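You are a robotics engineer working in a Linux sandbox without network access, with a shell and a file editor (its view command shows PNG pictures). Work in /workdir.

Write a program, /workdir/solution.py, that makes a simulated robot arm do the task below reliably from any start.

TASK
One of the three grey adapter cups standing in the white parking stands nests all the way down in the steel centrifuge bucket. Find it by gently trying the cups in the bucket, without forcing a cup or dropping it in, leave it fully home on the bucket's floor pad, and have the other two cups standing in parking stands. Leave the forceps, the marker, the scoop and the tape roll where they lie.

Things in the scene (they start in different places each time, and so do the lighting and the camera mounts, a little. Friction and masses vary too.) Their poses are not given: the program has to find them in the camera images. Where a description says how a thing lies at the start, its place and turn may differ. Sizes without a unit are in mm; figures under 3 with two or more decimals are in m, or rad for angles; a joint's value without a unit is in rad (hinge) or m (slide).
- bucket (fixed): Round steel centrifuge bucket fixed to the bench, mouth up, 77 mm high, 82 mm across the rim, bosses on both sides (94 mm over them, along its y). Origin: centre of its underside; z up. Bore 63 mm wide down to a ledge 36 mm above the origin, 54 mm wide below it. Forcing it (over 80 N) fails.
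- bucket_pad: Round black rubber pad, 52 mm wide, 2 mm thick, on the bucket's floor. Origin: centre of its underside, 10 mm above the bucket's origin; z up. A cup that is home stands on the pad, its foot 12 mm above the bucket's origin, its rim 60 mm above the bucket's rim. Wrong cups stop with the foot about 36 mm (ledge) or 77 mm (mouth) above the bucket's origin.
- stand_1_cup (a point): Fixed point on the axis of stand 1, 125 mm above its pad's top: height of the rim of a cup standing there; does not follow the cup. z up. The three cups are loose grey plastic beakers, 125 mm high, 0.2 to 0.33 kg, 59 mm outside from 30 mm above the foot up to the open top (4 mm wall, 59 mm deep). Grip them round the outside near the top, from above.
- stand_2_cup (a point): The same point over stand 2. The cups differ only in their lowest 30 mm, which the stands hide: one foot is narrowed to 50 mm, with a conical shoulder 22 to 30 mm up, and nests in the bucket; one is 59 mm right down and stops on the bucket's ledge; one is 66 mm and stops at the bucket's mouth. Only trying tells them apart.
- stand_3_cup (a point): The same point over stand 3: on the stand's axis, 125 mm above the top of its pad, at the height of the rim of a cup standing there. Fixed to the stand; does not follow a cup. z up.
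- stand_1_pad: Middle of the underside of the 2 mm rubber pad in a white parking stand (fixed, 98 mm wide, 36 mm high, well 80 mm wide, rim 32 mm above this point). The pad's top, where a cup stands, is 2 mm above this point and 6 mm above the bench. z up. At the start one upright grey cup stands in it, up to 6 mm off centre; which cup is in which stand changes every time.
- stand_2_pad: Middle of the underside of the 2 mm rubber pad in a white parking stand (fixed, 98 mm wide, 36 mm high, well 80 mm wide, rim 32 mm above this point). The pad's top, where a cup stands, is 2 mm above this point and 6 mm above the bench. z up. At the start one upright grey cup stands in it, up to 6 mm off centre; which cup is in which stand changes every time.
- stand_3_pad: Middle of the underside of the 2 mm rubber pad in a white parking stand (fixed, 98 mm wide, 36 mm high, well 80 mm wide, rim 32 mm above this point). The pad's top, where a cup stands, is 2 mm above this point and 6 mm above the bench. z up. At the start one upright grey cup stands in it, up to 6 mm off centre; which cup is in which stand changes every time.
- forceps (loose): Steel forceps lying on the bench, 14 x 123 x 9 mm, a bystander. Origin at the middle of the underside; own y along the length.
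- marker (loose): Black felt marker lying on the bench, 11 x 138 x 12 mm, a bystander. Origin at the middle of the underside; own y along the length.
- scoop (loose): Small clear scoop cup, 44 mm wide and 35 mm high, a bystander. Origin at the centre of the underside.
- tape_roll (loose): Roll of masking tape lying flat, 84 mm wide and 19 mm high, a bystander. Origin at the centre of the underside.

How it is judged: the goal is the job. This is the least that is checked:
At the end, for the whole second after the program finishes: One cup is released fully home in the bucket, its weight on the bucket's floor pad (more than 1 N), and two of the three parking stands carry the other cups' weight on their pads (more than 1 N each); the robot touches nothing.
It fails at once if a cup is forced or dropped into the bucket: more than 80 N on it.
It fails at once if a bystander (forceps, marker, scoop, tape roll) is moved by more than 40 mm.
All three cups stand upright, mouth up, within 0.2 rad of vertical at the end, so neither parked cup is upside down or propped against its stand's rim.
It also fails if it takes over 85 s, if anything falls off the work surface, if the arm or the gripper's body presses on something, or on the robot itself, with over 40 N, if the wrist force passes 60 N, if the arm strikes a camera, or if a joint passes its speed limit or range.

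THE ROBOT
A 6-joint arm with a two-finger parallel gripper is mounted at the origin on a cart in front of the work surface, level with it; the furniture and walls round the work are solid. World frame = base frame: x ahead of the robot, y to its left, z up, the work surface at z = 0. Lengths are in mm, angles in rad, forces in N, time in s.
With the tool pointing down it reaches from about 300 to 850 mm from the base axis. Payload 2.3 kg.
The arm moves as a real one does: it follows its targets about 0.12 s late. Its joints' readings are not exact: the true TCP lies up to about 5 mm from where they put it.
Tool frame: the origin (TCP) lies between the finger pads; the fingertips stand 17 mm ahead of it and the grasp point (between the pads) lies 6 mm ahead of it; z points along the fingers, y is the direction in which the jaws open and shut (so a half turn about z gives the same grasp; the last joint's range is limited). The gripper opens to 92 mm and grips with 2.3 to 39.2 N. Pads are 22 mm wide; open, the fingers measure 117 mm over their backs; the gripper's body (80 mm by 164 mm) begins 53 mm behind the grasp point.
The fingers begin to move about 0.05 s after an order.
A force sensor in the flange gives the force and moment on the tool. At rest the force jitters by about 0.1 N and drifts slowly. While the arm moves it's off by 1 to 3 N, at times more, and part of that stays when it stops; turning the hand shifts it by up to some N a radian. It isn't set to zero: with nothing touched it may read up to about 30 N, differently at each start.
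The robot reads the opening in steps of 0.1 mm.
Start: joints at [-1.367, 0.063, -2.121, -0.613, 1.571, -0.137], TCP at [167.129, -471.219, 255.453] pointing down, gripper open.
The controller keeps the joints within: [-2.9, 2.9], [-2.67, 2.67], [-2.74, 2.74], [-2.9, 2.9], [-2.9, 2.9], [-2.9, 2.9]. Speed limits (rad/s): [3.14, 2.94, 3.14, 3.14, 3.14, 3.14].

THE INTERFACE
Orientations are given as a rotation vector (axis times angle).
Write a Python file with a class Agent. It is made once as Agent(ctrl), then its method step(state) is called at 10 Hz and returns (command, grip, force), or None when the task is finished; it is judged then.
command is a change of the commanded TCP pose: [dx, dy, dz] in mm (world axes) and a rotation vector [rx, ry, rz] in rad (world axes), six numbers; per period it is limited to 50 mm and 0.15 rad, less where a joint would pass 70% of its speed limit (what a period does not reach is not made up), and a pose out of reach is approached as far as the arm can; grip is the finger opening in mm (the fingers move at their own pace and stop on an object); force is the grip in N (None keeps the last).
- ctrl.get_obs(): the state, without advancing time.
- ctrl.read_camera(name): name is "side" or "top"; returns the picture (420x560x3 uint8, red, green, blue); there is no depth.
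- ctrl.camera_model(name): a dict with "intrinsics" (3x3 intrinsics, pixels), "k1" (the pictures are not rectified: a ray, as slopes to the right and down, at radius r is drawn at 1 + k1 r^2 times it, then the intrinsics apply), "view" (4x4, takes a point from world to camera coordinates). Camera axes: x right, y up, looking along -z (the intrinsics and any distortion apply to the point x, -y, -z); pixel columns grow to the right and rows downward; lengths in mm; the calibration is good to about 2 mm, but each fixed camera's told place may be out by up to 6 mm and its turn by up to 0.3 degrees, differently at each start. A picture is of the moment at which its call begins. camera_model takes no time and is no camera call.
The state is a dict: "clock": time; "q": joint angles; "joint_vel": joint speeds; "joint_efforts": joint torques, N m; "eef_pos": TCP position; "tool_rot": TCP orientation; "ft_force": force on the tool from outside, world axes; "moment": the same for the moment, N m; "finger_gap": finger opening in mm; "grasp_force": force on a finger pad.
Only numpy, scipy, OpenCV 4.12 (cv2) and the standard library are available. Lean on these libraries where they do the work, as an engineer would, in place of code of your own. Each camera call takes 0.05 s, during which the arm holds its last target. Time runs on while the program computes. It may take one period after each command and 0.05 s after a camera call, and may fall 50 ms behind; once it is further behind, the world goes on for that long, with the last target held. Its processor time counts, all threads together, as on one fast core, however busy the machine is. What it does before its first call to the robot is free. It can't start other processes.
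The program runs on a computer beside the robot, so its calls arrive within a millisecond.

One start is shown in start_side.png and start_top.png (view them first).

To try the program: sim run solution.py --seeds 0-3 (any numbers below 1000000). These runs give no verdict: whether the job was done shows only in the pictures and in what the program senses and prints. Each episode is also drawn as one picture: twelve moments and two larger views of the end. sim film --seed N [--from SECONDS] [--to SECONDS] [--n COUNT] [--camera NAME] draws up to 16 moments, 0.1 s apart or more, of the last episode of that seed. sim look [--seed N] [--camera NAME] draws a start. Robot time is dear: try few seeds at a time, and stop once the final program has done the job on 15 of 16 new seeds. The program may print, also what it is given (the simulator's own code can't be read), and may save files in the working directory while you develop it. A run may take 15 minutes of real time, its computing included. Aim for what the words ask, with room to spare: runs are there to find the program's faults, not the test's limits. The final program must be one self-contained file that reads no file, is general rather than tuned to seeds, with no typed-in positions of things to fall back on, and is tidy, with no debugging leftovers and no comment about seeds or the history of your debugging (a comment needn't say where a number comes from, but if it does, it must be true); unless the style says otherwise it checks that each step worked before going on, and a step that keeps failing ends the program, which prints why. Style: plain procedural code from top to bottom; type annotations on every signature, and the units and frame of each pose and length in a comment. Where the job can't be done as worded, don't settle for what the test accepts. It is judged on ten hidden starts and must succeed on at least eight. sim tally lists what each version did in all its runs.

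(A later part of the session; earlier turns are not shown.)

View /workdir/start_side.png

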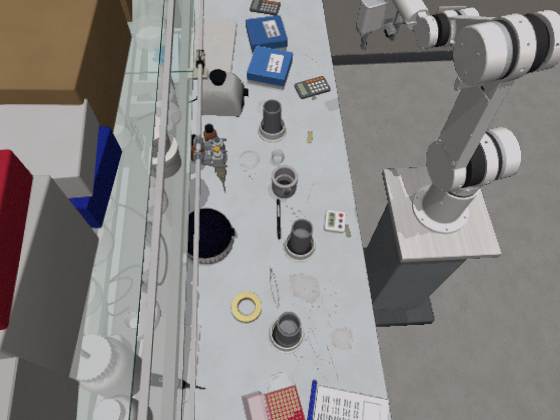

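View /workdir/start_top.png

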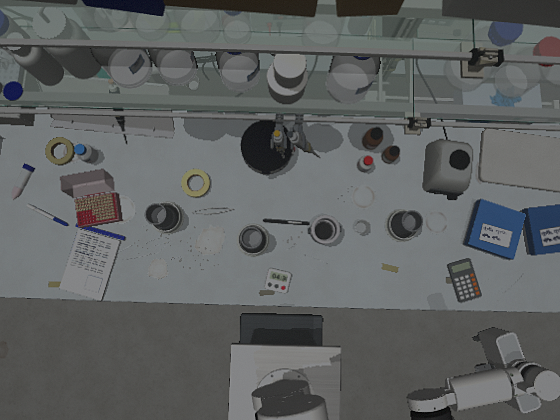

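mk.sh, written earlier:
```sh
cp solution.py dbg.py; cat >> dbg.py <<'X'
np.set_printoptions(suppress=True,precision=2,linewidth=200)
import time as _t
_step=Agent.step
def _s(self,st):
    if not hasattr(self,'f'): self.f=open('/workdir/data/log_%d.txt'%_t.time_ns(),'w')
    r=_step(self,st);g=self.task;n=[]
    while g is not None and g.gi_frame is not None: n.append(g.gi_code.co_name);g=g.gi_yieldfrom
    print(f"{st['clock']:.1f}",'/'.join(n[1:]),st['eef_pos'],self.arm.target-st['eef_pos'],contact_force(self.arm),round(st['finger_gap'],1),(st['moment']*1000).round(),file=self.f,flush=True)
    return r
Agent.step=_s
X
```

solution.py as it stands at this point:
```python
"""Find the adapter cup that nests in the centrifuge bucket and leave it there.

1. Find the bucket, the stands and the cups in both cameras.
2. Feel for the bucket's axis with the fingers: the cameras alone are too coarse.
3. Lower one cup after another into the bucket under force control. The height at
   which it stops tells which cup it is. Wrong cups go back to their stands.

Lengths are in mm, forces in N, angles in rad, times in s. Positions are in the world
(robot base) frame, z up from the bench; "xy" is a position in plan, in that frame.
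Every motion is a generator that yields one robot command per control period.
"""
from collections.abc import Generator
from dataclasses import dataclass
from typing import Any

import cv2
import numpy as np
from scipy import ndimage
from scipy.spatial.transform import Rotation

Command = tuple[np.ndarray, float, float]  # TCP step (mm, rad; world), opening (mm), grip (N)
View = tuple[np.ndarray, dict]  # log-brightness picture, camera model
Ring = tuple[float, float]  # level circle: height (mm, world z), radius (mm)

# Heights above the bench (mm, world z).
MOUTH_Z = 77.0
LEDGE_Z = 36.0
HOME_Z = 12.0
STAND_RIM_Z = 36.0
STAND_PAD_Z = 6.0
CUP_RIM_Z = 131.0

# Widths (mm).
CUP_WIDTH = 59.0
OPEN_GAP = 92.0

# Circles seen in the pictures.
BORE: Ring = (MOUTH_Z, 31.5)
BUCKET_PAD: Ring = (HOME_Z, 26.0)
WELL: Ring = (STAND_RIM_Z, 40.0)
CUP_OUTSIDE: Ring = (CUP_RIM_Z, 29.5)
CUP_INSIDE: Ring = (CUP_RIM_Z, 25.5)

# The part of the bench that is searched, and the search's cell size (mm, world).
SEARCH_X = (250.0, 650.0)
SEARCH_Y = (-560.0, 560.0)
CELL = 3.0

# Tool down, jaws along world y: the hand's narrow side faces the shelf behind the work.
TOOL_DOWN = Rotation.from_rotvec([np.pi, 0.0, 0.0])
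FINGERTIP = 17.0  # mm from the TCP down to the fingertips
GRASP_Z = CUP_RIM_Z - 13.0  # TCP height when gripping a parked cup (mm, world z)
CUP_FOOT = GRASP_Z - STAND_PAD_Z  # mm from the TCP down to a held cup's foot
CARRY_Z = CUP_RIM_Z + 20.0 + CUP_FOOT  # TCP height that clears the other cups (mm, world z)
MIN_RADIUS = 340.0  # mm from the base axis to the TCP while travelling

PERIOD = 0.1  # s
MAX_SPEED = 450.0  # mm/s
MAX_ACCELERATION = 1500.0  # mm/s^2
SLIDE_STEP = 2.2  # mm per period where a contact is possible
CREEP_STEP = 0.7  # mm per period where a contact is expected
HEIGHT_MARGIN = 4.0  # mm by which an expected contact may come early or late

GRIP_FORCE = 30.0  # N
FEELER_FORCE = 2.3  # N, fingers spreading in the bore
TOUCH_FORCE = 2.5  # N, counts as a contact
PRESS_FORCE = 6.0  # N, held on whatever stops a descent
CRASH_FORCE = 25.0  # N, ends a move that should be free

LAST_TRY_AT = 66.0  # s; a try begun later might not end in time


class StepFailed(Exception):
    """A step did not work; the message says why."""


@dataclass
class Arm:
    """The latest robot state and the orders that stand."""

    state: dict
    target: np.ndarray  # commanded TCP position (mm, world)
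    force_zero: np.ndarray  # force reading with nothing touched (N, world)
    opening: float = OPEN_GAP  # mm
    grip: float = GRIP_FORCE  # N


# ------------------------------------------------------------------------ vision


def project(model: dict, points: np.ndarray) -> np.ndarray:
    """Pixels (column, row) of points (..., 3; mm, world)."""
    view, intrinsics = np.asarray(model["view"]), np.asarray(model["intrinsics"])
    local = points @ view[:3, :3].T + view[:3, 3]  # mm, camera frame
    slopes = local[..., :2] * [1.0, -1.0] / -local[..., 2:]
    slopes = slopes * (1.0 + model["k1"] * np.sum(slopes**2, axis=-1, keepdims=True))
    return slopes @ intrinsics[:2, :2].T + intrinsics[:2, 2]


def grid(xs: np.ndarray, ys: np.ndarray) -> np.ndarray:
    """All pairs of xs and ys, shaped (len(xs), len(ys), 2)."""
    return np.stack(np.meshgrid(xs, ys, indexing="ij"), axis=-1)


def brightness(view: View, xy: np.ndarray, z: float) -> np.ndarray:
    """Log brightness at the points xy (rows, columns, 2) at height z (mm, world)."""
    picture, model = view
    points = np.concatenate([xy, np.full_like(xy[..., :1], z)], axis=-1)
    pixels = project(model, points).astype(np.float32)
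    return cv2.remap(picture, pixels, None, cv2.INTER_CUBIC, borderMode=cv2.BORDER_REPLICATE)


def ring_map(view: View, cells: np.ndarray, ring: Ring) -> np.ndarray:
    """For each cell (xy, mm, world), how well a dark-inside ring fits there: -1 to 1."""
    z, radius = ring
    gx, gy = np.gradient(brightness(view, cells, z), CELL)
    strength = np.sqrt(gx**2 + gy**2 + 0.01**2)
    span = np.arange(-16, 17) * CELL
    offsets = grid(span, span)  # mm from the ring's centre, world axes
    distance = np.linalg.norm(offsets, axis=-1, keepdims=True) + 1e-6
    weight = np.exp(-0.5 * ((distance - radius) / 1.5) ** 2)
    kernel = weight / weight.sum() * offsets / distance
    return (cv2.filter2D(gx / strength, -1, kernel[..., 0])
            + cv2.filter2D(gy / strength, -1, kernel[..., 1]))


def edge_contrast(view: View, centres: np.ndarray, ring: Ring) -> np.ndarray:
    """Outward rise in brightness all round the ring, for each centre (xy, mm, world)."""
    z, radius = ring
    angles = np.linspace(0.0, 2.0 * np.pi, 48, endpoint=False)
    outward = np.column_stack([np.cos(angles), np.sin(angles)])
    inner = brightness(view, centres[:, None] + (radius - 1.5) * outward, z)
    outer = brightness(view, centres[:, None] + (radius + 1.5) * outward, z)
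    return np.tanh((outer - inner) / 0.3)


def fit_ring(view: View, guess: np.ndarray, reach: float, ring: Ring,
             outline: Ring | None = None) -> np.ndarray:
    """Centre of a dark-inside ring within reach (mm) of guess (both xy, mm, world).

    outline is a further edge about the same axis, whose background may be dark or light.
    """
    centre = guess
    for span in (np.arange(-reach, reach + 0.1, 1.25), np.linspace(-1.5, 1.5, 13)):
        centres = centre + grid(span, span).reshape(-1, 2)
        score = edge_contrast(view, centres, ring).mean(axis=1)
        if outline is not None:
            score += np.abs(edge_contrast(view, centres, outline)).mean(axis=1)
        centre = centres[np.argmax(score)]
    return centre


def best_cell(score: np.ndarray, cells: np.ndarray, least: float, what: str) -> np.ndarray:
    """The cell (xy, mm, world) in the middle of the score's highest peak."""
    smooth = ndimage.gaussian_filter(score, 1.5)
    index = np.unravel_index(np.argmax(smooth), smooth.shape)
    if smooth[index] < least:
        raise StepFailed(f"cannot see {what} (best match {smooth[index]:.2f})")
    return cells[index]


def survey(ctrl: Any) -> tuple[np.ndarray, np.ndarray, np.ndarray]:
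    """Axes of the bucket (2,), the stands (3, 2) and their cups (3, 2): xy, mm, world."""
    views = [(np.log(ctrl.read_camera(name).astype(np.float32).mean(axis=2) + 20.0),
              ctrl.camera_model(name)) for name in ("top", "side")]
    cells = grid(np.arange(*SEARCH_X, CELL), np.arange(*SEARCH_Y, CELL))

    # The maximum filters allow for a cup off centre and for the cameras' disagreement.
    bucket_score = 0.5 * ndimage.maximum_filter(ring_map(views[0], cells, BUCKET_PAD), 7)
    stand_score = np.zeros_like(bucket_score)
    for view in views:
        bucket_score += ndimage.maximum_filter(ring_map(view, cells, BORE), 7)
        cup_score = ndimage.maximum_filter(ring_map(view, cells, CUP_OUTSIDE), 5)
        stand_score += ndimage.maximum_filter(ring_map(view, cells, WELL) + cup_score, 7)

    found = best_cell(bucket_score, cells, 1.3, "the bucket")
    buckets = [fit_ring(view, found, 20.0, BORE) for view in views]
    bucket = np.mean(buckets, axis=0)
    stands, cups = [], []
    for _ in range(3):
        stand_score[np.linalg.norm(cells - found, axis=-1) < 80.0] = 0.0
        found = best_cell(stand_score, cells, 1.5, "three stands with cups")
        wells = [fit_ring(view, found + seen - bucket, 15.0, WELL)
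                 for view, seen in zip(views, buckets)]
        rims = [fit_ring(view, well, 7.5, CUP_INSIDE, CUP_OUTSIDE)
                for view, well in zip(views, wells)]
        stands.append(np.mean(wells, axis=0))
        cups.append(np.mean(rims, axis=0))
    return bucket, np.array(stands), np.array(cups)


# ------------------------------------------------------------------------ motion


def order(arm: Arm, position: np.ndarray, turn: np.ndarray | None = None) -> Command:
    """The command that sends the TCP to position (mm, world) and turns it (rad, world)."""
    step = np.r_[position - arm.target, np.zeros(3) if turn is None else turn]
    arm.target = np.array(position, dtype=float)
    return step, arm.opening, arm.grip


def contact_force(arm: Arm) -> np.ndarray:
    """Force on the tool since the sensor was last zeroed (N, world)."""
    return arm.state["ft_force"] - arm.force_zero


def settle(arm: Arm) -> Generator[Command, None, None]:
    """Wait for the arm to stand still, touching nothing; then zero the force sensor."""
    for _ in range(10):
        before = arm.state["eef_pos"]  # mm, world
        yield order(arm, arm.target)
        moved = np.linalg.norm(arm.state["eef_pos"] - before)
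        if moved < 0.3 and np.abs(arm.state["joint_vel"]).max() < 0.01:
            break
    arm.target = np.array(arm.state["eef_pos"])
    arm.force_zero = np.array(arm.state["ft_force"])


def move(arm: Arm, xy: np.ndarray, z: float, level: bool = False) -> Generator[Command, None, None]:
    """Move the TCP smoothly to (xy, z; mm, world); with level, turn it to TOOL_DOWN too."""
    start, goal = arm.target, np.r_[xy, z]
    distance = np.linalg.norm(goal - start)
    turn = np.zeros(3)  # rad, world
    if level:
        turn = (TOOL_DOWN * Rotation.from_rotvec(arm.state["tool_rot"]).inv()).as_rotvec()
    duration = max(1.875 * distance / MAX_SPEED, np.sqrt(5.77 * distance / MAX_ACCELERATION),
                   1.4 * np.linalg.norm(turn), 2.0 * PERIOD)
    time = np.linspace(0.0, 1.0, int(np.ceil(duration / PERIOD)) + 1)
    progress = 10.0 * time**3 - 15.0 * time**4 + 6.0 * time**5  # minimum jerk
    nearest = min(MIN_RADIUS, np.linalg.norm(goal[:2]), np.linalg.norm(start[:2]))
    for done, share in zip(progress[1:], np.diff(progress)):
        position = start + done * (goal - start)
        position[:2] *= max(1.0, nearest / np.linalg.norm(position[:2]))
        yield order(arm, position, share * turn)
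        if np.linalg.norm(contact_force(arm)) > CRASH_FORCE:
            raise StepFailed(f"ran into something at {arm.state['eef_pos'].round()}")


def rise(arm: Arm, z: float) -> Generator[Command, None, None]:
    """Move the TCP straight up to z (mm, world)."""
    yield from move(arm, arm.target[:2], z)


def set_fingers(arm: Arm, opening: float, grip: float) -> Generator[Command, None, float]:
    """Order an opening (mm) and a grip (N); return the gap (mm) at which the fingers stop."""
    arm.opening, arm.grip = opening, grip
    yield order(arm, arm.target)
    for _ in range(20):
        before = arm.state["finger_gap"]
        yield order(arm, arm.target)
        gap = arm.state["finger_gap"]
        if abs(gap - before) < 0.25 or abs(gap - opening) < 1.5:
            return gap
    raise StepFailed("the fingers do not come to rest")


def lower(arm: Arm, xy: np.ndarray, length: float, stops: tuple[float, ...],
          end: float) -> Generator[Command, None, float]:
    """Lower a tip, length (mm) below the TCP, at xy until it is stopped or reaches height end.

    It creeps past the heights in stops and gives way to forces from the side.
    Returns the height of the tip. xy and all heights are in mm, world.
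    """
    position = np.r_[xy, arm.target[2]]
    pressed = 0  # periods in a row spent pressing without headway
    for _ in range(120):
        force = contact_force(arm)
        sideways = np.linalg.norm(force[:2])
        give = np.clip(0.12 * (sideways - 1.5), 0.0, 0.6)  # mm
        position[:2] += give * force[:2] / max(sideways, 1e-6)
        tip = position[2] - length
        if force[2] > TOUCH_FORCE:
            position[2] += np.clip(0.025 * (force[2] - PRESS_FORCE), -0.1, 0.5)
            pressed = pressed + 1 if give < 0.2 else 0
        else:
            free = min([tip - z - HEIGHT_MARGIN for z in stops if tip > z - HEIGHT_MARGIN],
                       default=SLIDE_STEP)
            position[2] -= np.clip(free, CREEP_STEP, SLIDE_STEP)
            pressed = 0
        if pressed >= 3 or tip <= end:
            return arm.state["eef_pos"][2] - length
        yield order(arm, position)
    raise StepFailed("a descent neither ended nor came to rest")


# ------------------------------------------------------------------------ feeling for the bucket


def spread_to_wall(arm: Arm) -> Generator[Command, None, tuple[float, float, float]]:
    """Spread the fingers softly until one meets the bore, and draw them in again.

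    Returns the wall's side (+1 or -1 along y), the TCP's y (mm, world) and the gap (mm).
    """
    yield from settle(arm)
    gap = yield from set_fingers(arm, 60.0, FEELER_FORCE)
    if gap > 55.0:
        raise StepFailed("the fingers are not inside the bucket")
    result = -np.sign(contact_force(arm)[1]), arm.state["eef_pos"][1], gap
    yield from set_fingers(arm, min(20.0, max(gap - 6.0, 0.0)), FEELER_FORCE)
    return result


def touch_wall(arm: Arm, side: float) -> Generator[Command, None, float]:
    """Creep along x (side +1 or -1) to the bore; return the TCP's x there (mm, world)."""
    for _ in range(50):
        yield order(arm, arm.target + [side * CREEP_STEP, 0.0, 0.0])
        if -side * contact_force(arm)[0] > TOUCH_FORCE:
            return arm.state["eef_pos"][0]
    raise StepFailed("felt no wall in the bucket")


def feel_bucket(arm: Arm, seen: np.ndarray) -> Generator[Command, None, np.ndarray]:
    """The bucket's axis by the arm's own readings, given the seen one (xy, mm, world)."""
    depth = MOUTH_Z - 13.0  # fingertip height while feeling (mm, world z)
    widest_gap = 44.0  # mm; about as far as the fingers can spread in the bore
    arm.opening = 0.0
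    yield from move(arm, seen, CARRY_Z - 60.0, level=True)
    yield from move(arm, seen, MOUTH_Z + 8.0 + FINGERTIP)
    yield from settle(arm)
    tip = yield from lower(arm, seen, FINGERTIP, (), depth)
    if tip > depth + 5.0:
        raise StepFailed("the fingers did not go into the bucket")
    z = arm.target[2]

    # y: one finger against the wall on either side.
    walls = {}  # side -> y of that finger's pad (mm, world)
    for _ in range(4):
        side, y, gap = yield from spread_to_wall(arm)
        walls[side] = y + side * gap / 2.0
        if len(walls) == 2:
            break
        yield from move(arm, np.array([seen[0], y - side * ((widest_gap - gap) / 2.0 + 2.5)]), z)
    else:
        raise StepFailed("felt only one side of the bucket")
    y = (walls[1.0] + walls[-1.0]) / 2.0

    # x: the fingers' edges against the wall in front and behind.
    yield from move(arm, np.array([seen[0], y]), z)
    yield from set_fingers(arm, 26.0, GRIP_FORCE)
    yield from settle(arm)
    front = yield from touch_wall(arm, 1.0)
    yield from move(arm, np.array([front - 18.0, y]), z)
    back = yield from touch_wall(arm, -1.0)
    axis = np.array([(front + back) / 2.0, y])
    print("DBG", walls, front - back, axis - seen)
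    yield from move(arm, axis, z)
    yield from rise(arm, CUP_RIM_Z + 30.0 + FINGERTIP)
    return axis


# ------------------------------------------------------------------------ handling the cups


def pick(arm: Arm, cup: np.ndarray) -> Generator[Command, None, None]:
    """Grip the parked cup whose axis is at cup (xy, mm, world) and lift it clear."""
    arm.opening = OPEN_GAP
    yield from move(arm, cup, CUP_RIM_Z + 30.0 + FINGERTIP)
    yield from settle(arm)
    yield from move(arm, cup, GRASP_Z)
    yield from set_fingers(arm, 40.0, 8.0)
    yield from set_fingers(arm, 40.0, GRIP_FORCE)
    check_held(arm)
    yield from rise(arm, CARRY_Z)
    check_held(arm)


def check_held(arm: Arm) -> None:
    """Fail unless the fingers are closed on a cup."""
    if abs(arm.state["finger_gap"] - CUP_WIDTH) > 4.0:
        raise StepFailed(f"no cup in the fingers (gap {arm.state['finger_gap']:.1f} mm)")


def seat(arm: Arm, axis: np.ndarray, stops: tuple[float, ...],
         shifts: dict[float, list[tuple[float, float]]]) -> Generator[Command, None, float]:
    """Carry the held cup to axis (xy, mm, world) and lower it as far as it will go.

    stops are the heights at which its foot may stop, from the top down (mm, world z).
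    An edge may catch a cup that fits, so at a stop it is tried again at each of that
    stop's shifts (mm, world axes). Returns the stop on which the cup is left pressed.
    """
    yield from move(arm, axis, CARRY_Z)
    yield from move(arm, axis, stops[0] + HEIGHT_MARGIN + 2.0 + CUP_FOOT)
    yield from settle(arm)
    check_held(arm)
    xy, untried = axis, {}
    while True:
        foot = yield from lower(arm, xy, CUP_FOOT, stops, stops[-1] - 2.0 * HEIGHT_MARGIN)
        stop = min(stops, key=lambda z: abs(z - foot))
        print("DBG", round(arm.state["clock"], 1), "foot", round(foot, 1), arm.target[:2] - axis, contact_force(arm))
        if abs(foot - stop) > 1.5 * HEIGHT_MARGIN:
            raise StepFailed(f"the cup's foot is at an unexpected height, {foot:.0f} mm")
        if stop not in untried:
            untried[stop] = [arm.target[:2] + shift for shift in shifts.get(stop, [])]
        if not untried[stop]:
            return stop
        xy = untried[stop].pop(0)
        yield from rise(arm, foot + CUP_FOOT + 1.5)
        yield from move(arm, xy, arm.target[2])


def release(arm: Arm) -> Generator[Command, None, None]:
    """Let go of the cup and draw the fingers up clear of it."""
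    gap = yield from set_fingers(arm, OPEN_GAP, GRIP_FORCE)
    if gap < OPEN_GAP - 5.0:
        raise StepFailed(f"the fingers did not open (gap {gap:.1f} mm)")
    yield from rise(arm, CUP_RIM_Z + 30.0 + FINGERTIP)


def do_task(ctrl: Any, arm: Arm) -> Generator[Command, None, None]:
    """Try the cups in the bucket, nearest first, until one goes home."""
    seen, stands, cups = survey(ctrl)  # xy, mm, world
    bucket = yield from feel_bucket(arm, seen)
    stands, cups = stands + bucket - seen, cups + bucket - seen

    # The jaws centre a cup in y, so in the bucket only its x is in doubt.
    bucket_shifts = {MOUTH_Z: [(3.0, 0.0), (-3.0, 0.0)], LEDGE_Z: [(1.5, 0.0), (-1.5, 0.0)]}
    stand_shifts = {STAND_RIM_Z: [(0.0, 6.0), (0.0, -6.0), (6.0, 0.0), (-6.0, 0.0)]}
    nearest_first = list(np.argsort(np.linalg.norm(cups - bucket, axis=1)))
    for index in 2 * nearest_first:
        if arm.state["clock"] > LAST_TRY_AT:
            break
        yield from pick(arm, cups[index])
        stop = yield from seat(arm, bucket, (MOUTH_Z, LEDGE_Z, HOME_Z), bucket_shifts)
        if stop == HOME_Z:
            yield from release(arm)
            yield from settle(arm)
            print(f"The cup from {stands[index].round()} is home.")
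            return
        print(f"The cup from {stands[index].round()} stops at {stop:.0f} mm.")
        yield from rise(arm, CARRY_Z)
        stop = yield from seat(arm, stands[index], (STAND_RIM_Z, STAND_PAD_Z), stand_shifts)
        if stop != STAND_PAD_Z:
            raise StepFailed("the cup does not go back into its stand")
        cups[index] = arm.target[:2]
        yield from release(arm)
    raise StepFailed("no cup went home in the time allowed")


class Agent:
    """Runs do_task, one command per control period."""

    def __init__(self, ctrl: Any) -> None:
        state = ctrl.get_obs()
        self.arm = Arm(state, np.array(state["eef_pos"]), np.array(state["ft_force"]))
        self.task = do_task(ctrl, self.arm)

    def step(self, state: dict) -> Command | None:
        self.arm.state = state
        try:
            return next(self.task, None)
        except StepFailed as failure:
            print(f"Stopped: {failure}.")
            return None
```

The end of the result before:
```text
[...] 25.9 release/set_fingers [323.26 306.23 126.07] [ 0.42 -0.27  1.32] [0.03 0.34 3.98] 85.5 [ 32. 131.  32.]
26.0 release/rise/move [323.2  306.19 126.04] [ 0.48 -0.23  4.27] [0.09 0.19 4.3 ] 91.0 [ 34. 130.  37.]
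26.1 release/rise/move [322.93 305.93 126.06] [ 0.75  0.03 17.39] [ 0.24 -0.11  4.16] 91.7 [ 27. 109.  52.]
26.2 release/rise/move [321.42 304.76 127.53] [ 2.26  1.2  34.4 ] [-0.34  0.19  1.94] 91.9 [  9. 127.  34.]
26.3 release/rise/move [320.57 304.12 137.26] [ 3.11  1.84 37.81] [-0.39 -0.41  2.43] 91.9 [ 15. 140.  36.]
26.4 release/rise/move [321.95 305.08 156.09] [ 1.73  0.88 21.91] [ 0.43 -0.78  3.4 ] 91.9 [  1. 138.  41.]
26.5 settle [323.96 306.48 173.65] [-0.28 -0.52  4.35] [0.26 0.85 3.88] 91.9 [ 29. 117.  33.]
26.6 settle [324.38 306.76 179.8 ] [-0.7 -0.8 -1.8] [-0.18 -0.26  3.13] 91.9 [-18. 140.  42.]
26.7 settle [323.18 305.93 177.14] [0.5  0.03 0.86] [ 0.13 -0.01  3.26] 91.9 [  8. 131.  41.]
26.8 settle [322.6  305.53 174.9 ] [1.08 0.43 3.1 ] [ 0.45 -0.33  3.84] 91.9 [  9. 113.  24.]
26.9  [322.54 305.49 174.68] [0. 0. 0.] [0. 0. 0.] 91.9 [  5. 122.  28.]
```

```bash
cd /workdir; cat > ed.py <<'E'
s=open('solution.py').read()
def rep(a,b):
    global s
    assert s.count(a)==1,a
    s=s.replace(a,b)
def between(a,b,new):
    global s
    i=s.index(a);j=s.index(b,i);s=s[:i]+new+s[j:]
between("GRASP_Z =","PERIOD =",'''GRASP_Z = CUP_RIM_Z - 13.0  # TCP height when gripping a parked cup (mm, world z)
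CUP_FOOT = GRASP_Z - STAND_PAD_Z  # mm from the TCP down to a held cup's foot
CLEAR_Z = CUP_RIM_Z + 30.0 + FINGERTIP  # TCP height over the cups, hand empty (mm, world z)
CARRY_Z = CUP_RIM_Z + 20.0 + CUP_FOOT  # TCP height over the cups, one in hand (mm, world z)
WAYPOINT = np.array([400.0, -330.0])  # xy, mm, world; takes the way in round the arm's base

''')
rep("MAX_ACCELERATION = 1500.0","MAX_ACCELERATION = 1200.0")
rep("CREEP_STEP = 0.7","CREEP_STEP = 0.6")
rep("HEIGHT_MARGIN = 4.0","HEIGHT_MARGIN = 3.0")
rep("PRESS_FORCE = 6.0  # N, held on whatever stops a descent","PRESS_FORCE = 5.0  # N, shows that a descent has been stopped")
between("    for _ in range(10):\n        before","    arm.target = np.array(arm.state[",'''    still = 0  # periods in a row without motion
    for _ in range(12):
        before = arm.state["eef_pos"]  # mm, world
        yield order(arm, arm.target)
        still = still + 1 if np.linalg.norm(arm.state["eef_pos"] - before) < 0.25 else 0
        if still == 2:
            break
''')
between("    nearest = min(MIN","        if np.linalg.norm(contact",'''    for done, share in zip(progress[1:], np.diff(progress)):
        yield order(arm, start + done * (goal - start), share * turn)
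''')
between("        if force[2] > TOUCH_FORCE:\n            position","        if pressed >= 3",'''        if force[2] > 2.0 * PRESS_FORCE:
            position[2] += 0.15
        elif TOUCH_FORCE < force[2] <= PRESS_FORCE:
            position[2] -= 0.25
        elif force[2] <= TOUCH_FORCE:
            free = min([tip - z - HEIGHT_MARGIN for z in stops if tip > z - HEIGHT_MARGIN],
                       default=SLIDE_STEP)  # mm to the next stretch of creeping
            position[2] -= np.clip(free, CREEP_STEP, SLIDE_STEP)
        pressed = pressed + 1 if force[2] > PRESS_FORCE and give < 0.2 else 0
''')
between("def spread_to_wall","# ------------------------------------------------------------------------ handling",'''def spread_to_wall(arm: Arm) -> Generator[Command, None, tuple[float, float, float]]:
    """Spread the fingers softly until one meets the bore, and draw them in again.

    Returns the wall's side (+1 or -1 along y), the TCP's y (mm, world) and the gap (mm).
    """
    yield from settle(arm)
    gap = yield from set_fingers(arm, 60.0, FEELER_FORCE)
    if gap > BORE_GAP + 10.0:
        raise StepFailed("the fingers are not inside the bucket")
    result = -np.sign(contact_force(arm)[1]), arm.state["eef_pos"][1], gap
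    yield from set_fingers(arm, float(np.clip(gap - 6.0, 0.0, TOUCH_GAP)), FEELER_FORCE)
    return result


def feel_middle_y(arm: Arm) -> Generator[Command, None, float]:
    """The y (mm, world) of the bore's axis, from a finger against the wall on each side."""
    x, _, z = arm.target  # mm, world
    pads = {}  # side -> y of the pad of the finger that met the wall there (mm, world)
    for _ in range(4):
        side, y, gap = yield from spread_to_wall(arm)
        pads[side] = y + side * gap / 2.0
        if len(pads) == 2:
            return (pads[1.0] + pads[-1.0]) / 2.0
        past_middle = y - side * ((BORE_GAP - gap) / 2.0 + 3.0)  # mm, world y
        yield from move(arm, np.array([x, past_middle]), z)
    raise StepFailed("felt only one side of the bucket")


def touch_wall(arm: Arm, side: float) -> Generator[Command, None, float]:
    """Creep along x (side +1 or -1) to the bore; return the TCP's x there (mm, world)."""
    for _ in range(60):
        yield order(arm, arm.target + [side * CREEP_STEP, 0.0, 0.0])
        if -side * contact_force(arm)[0] > TOUCH_FORCE:
            return arm.state["eef_pos"][0]
    raise StepFailed("felt no wall in the bucket")


def feel_bucket(arm: Arm, seen: np.ndarray) -> Generator[Command, None, np.ndarray]:
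    """The bucket's axis by the arm's own readings, given the seen one (xy, mm, world)."""
    arm.opening = 0.0
    yield from move(arm, seen, CLEAR_Z)
    yield from move(arm, seen, MOUTH_Z + 10.0 + FINGERTIP)
    yield from settle(arm)
    depth = MOUTH_Z - 13.0  # fingertip height while feeling (mm, world z)
    tip = yield from lower(arm, seen, FINGERTIP, (), depth)
    if tip > depth + 5.0:
        raise StepFailed("the fingers did not go into the bucket")

    axis, z = seen, arm.target[2]  # mm, world
    for _ in range(2):
        y = yield from feel_middle_y(arm)
        arm.opening, arm.grip = TOUCH_GAP, GRIP_FORCE
        yield from move(arm, np.array([axis[0], y]), z)
        yield from settle(arm)
        front = yield from touch_wall(arm, 1.0)
        yield from move(arm, np.array([front - TOUCH_PLAY + 6.0, y]), z)
        back = yield from touch_wall(arm, -1.0)
        axis = np.array([(front + back) / 2.0, y])
        print("DBG", round(arm.state["clock"], 1), front - back, axis - seen)
        yield from move(arm, axis, z)
        if abs(front - back - TOUCH_PLAY) < 4.0:
            yield from rise(arm, CLEAR_Z)
            return axis
    raise StepFailed("what the fingers feel is not as wide as the bucket's bore")


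''')
rep("OPEN_GAP = 92.0\n",'''OPEN_GAP = 92.0
BORE_GAP = 43.0  # opening at which the fingers' backs span the bore
TOUCH_GAP = 20.0  # opening while touching the bore along x
TOUCH_PLAY = 30.0  # room along x that the fingers then have in the bore
''')
rep('''    yield from move(arm, cup, CUP_RIM_Z + 30.0 + FINGERTIP)
    yield from settle(arm)
    yield from move(arm, cup, GRASP_Z)
    yield from set_fingers(arm, 40.0, 8.0)
''','''    yield from move(arm, cup, CLEAR_Z)
    yield from settle(arm)
    yield from move(arm, cup, GRASP_Z)
    yield from settle(arm)
    yield from set_fingers(arm, 40.0, FIRST_GRIP_FORCE)
''')
rep("GRIP_FORCE = 30.0  # N\n","GRIP_FORCE = 30.0  # N\nFIRST_GRIP_FORCE = 8.0  # N, while the jaws draw a cup to their middle\n")
rep("    yield from rise(arm, CUP_RIM_Z + 30.0 + FINGERTIP)\n\n\ndef do","    yield from rise(arm, CLEAR_Z)\n\n\ndef do")
rep("    bucket = yield from feel","    yield from move(arm, WAYPOINT, CLEAR_Z + 30.0, level=True)\n    bucket = yield from feel")
between("    xy, untried = axis, {}","def release",'''    xy = axis
    untried: dict[float, list[np.ndarray]] = {}  # stop -> places left to try (xy, mm, world)
    for _ in range(10):
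        foot = yield from lower(arm, xy, CUP_FOOT, stops, stops[-1] - 3.0 * HEIGHT_MARGIN)
        stop = min(stops, key=lambda z: abs(z - foot))
        force = contact_force(arm)
        print("DBG", round(arm.state["clock"], 1), "foot", round(foot, 1), arm.target[:2] - axis, force)
        if force[2] < PRESS_FORCE:
            raise StepFailed("the cup came down on nothing")
        if abs(foot - stop) > 2.0 * HEIGHT_MARGIN:  # caught on its shoulder: go where it is pushed
            xy = arm.target[:2] + 1.5 * force[:2] / np.linalg.norm(force[:2])
        else:
            if stop not in untried:
                untried[stop] = [arm.target[:2] + shift for shift in shifts.get(stop, [])]
            if not untried[stop]:
                return stop
            xy = untried[stop].pop(0)
        yield from rise(arm, foot + CUP_FOOT + 1.5)
        yield from move(arm, xy, arm.target[2])
    raise StepFailed(f"the cup keeps catching, last with its foot at {foot:.0f} mm")


''')
open('solution.py','w').write(s)
E
python3 ed.py; sh mk.sh; rm data/log_*; sim run dbg.py --seeds 5-8
```

```text
seed 5: ran (49.48 s, 0.08 s of it while the program computed)
  peaks (forces smoothed over 0.04 s; joint_speed as a share of its limit): {'wrist_N': 14.75, 'joint_speed': 0.31}
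  printed:
    DBG 12.7 31.169728143492193 [-2.41 -2.9 ]
    DBG 23.7 foot 36.4 [-0.05  0.02] [-1.62  0.74  9.35]
    DBG 24.5 foot 36.4 [1.41 0.02] [-1.83  0.47  7.42]
    DBG 25.6 foot 36.4 [-1.55  0.07] [-1.63  1.6  10.99]
    The cup from [ 473. -438.] stops at 36 mm.
    DBG 32.1 foot 6.5 [0.17 0.9 ] [0.56 1.64 8.19]
    DBG 46.7 foot 12.2 [-1.2   0.98] [-0.96 -0.9   7.05]
    The cup from [550. 108.] is home.
seed 6: ran (27.62 s, 0.12 s of it while the program computed)
  peaks (forces smoothed over 0.04 s; joint_speed as a share of its limit): {'wrist_N': 25.6, 'joint_speed': 0.35}
  printed:
    DBG 12.1 30.12131390144259 [-4.37 -2.68]
    DBG 24.8 foot 12.3 [-0.19  0.1 ] [-2.46  1.69  8.47]
    The cup from [501. -66.] is home.
seed 7: ran (70.38 s, 0.08 s of it while the program computed)
  peaks (forces smoothed over 0.04 s; joint_speed as a share of its limit): {'wrist_N': 9.33, 'joint_speed': 0.28}
  printed:
    DBG 13.7 30.535801309311296 [-2.27 -4.69]
    DBG 22.5 foot 77.0 [-0.21 -0.04] [-2.55 -0.5   9.12]
    DBG 23.3 foot 77.2 [ 2.74 -0.06] [-0.93 -0.48  5.54]
    DBG 26.9 foot 36.4 [-3.16 -0.05] [-0.83 -0.89  8.  ]
    DBG 27.7 foot 36.4 [-1.66 -0.05] [-1.45 -0.6   7.92]
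    DBG 28.7 foot 36.3 [-4.66 -0.05] [-0.26 -0.92  9.42]
    The cup from [538. 319.] stops at 36 mm.
    DBG 35.6 foot 6.2 [-0.39 -1.7 ] [ 0.58 -1.19  7.79]
    DBG 45.0 foot 76.7 [0. 0.] [0.39 0.4  8.53]
    DBG 46.8 foot 76.7 [ 1.71 -0.26] [-3.11  0.13  8.35]
    DBG 47.4 foot 77.1 [-2.93 -0.  ] [ 1.36 -0.4   5.27]
    The cup from [ 560. -176.] stops at 77 mm.
    DBG 54.0 foot 6.0 [-1.13  1.36] [-0.16  0.62  8.56]
    DBG 67.6 foot 13.0 [ 0.94 -1.27] [-1.27 -1.29  8.98]
    The cup from [ 486. -387.] is home.
seed 8: ran (50.37 s, 0.07 s of it while the program computed)
  peaks (forces smoothed over 0.04 s; joint_speed as a share of its limit): {'wrist_N': 10.77, 'joint_speed': 0.4}
  printed:
    DBG 15.4 30.717557372725196 [1.51 1.56]
    DBG 24.5 foot 77.4 [0. 0.] [-0.06 -1.09  7.88]
    DBG 25.6 foot 77.5 [3. 0.] [-1.78 -0.    8.07]
    DBG 26.7 foot 77.6 [-3.  0.] [ 0.05 -0.92  7.59]
    The cup from [451.  76.] stops at 77 mm.
    DBG 33.5 foot 6.9 [-1.06  0.16] [-0.46  0.41  6.92]
    DBG 47.6 foot 11.9 [ 0.66 -0.65] [ 0.3  -1.71  9.06]
    The cup from [ 557. -121.] is home.
seed 5 drawn, picture: /workdir/pics/film_20_5.png
seed 6 drawn, picture: /workdir/pics/film_20_6.png
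seed 7 drawn, picture: /workdir/pics/film_20_7.png
seed 8 drawn, picture: /workdir/pics/film_20_8.png
4 run
```

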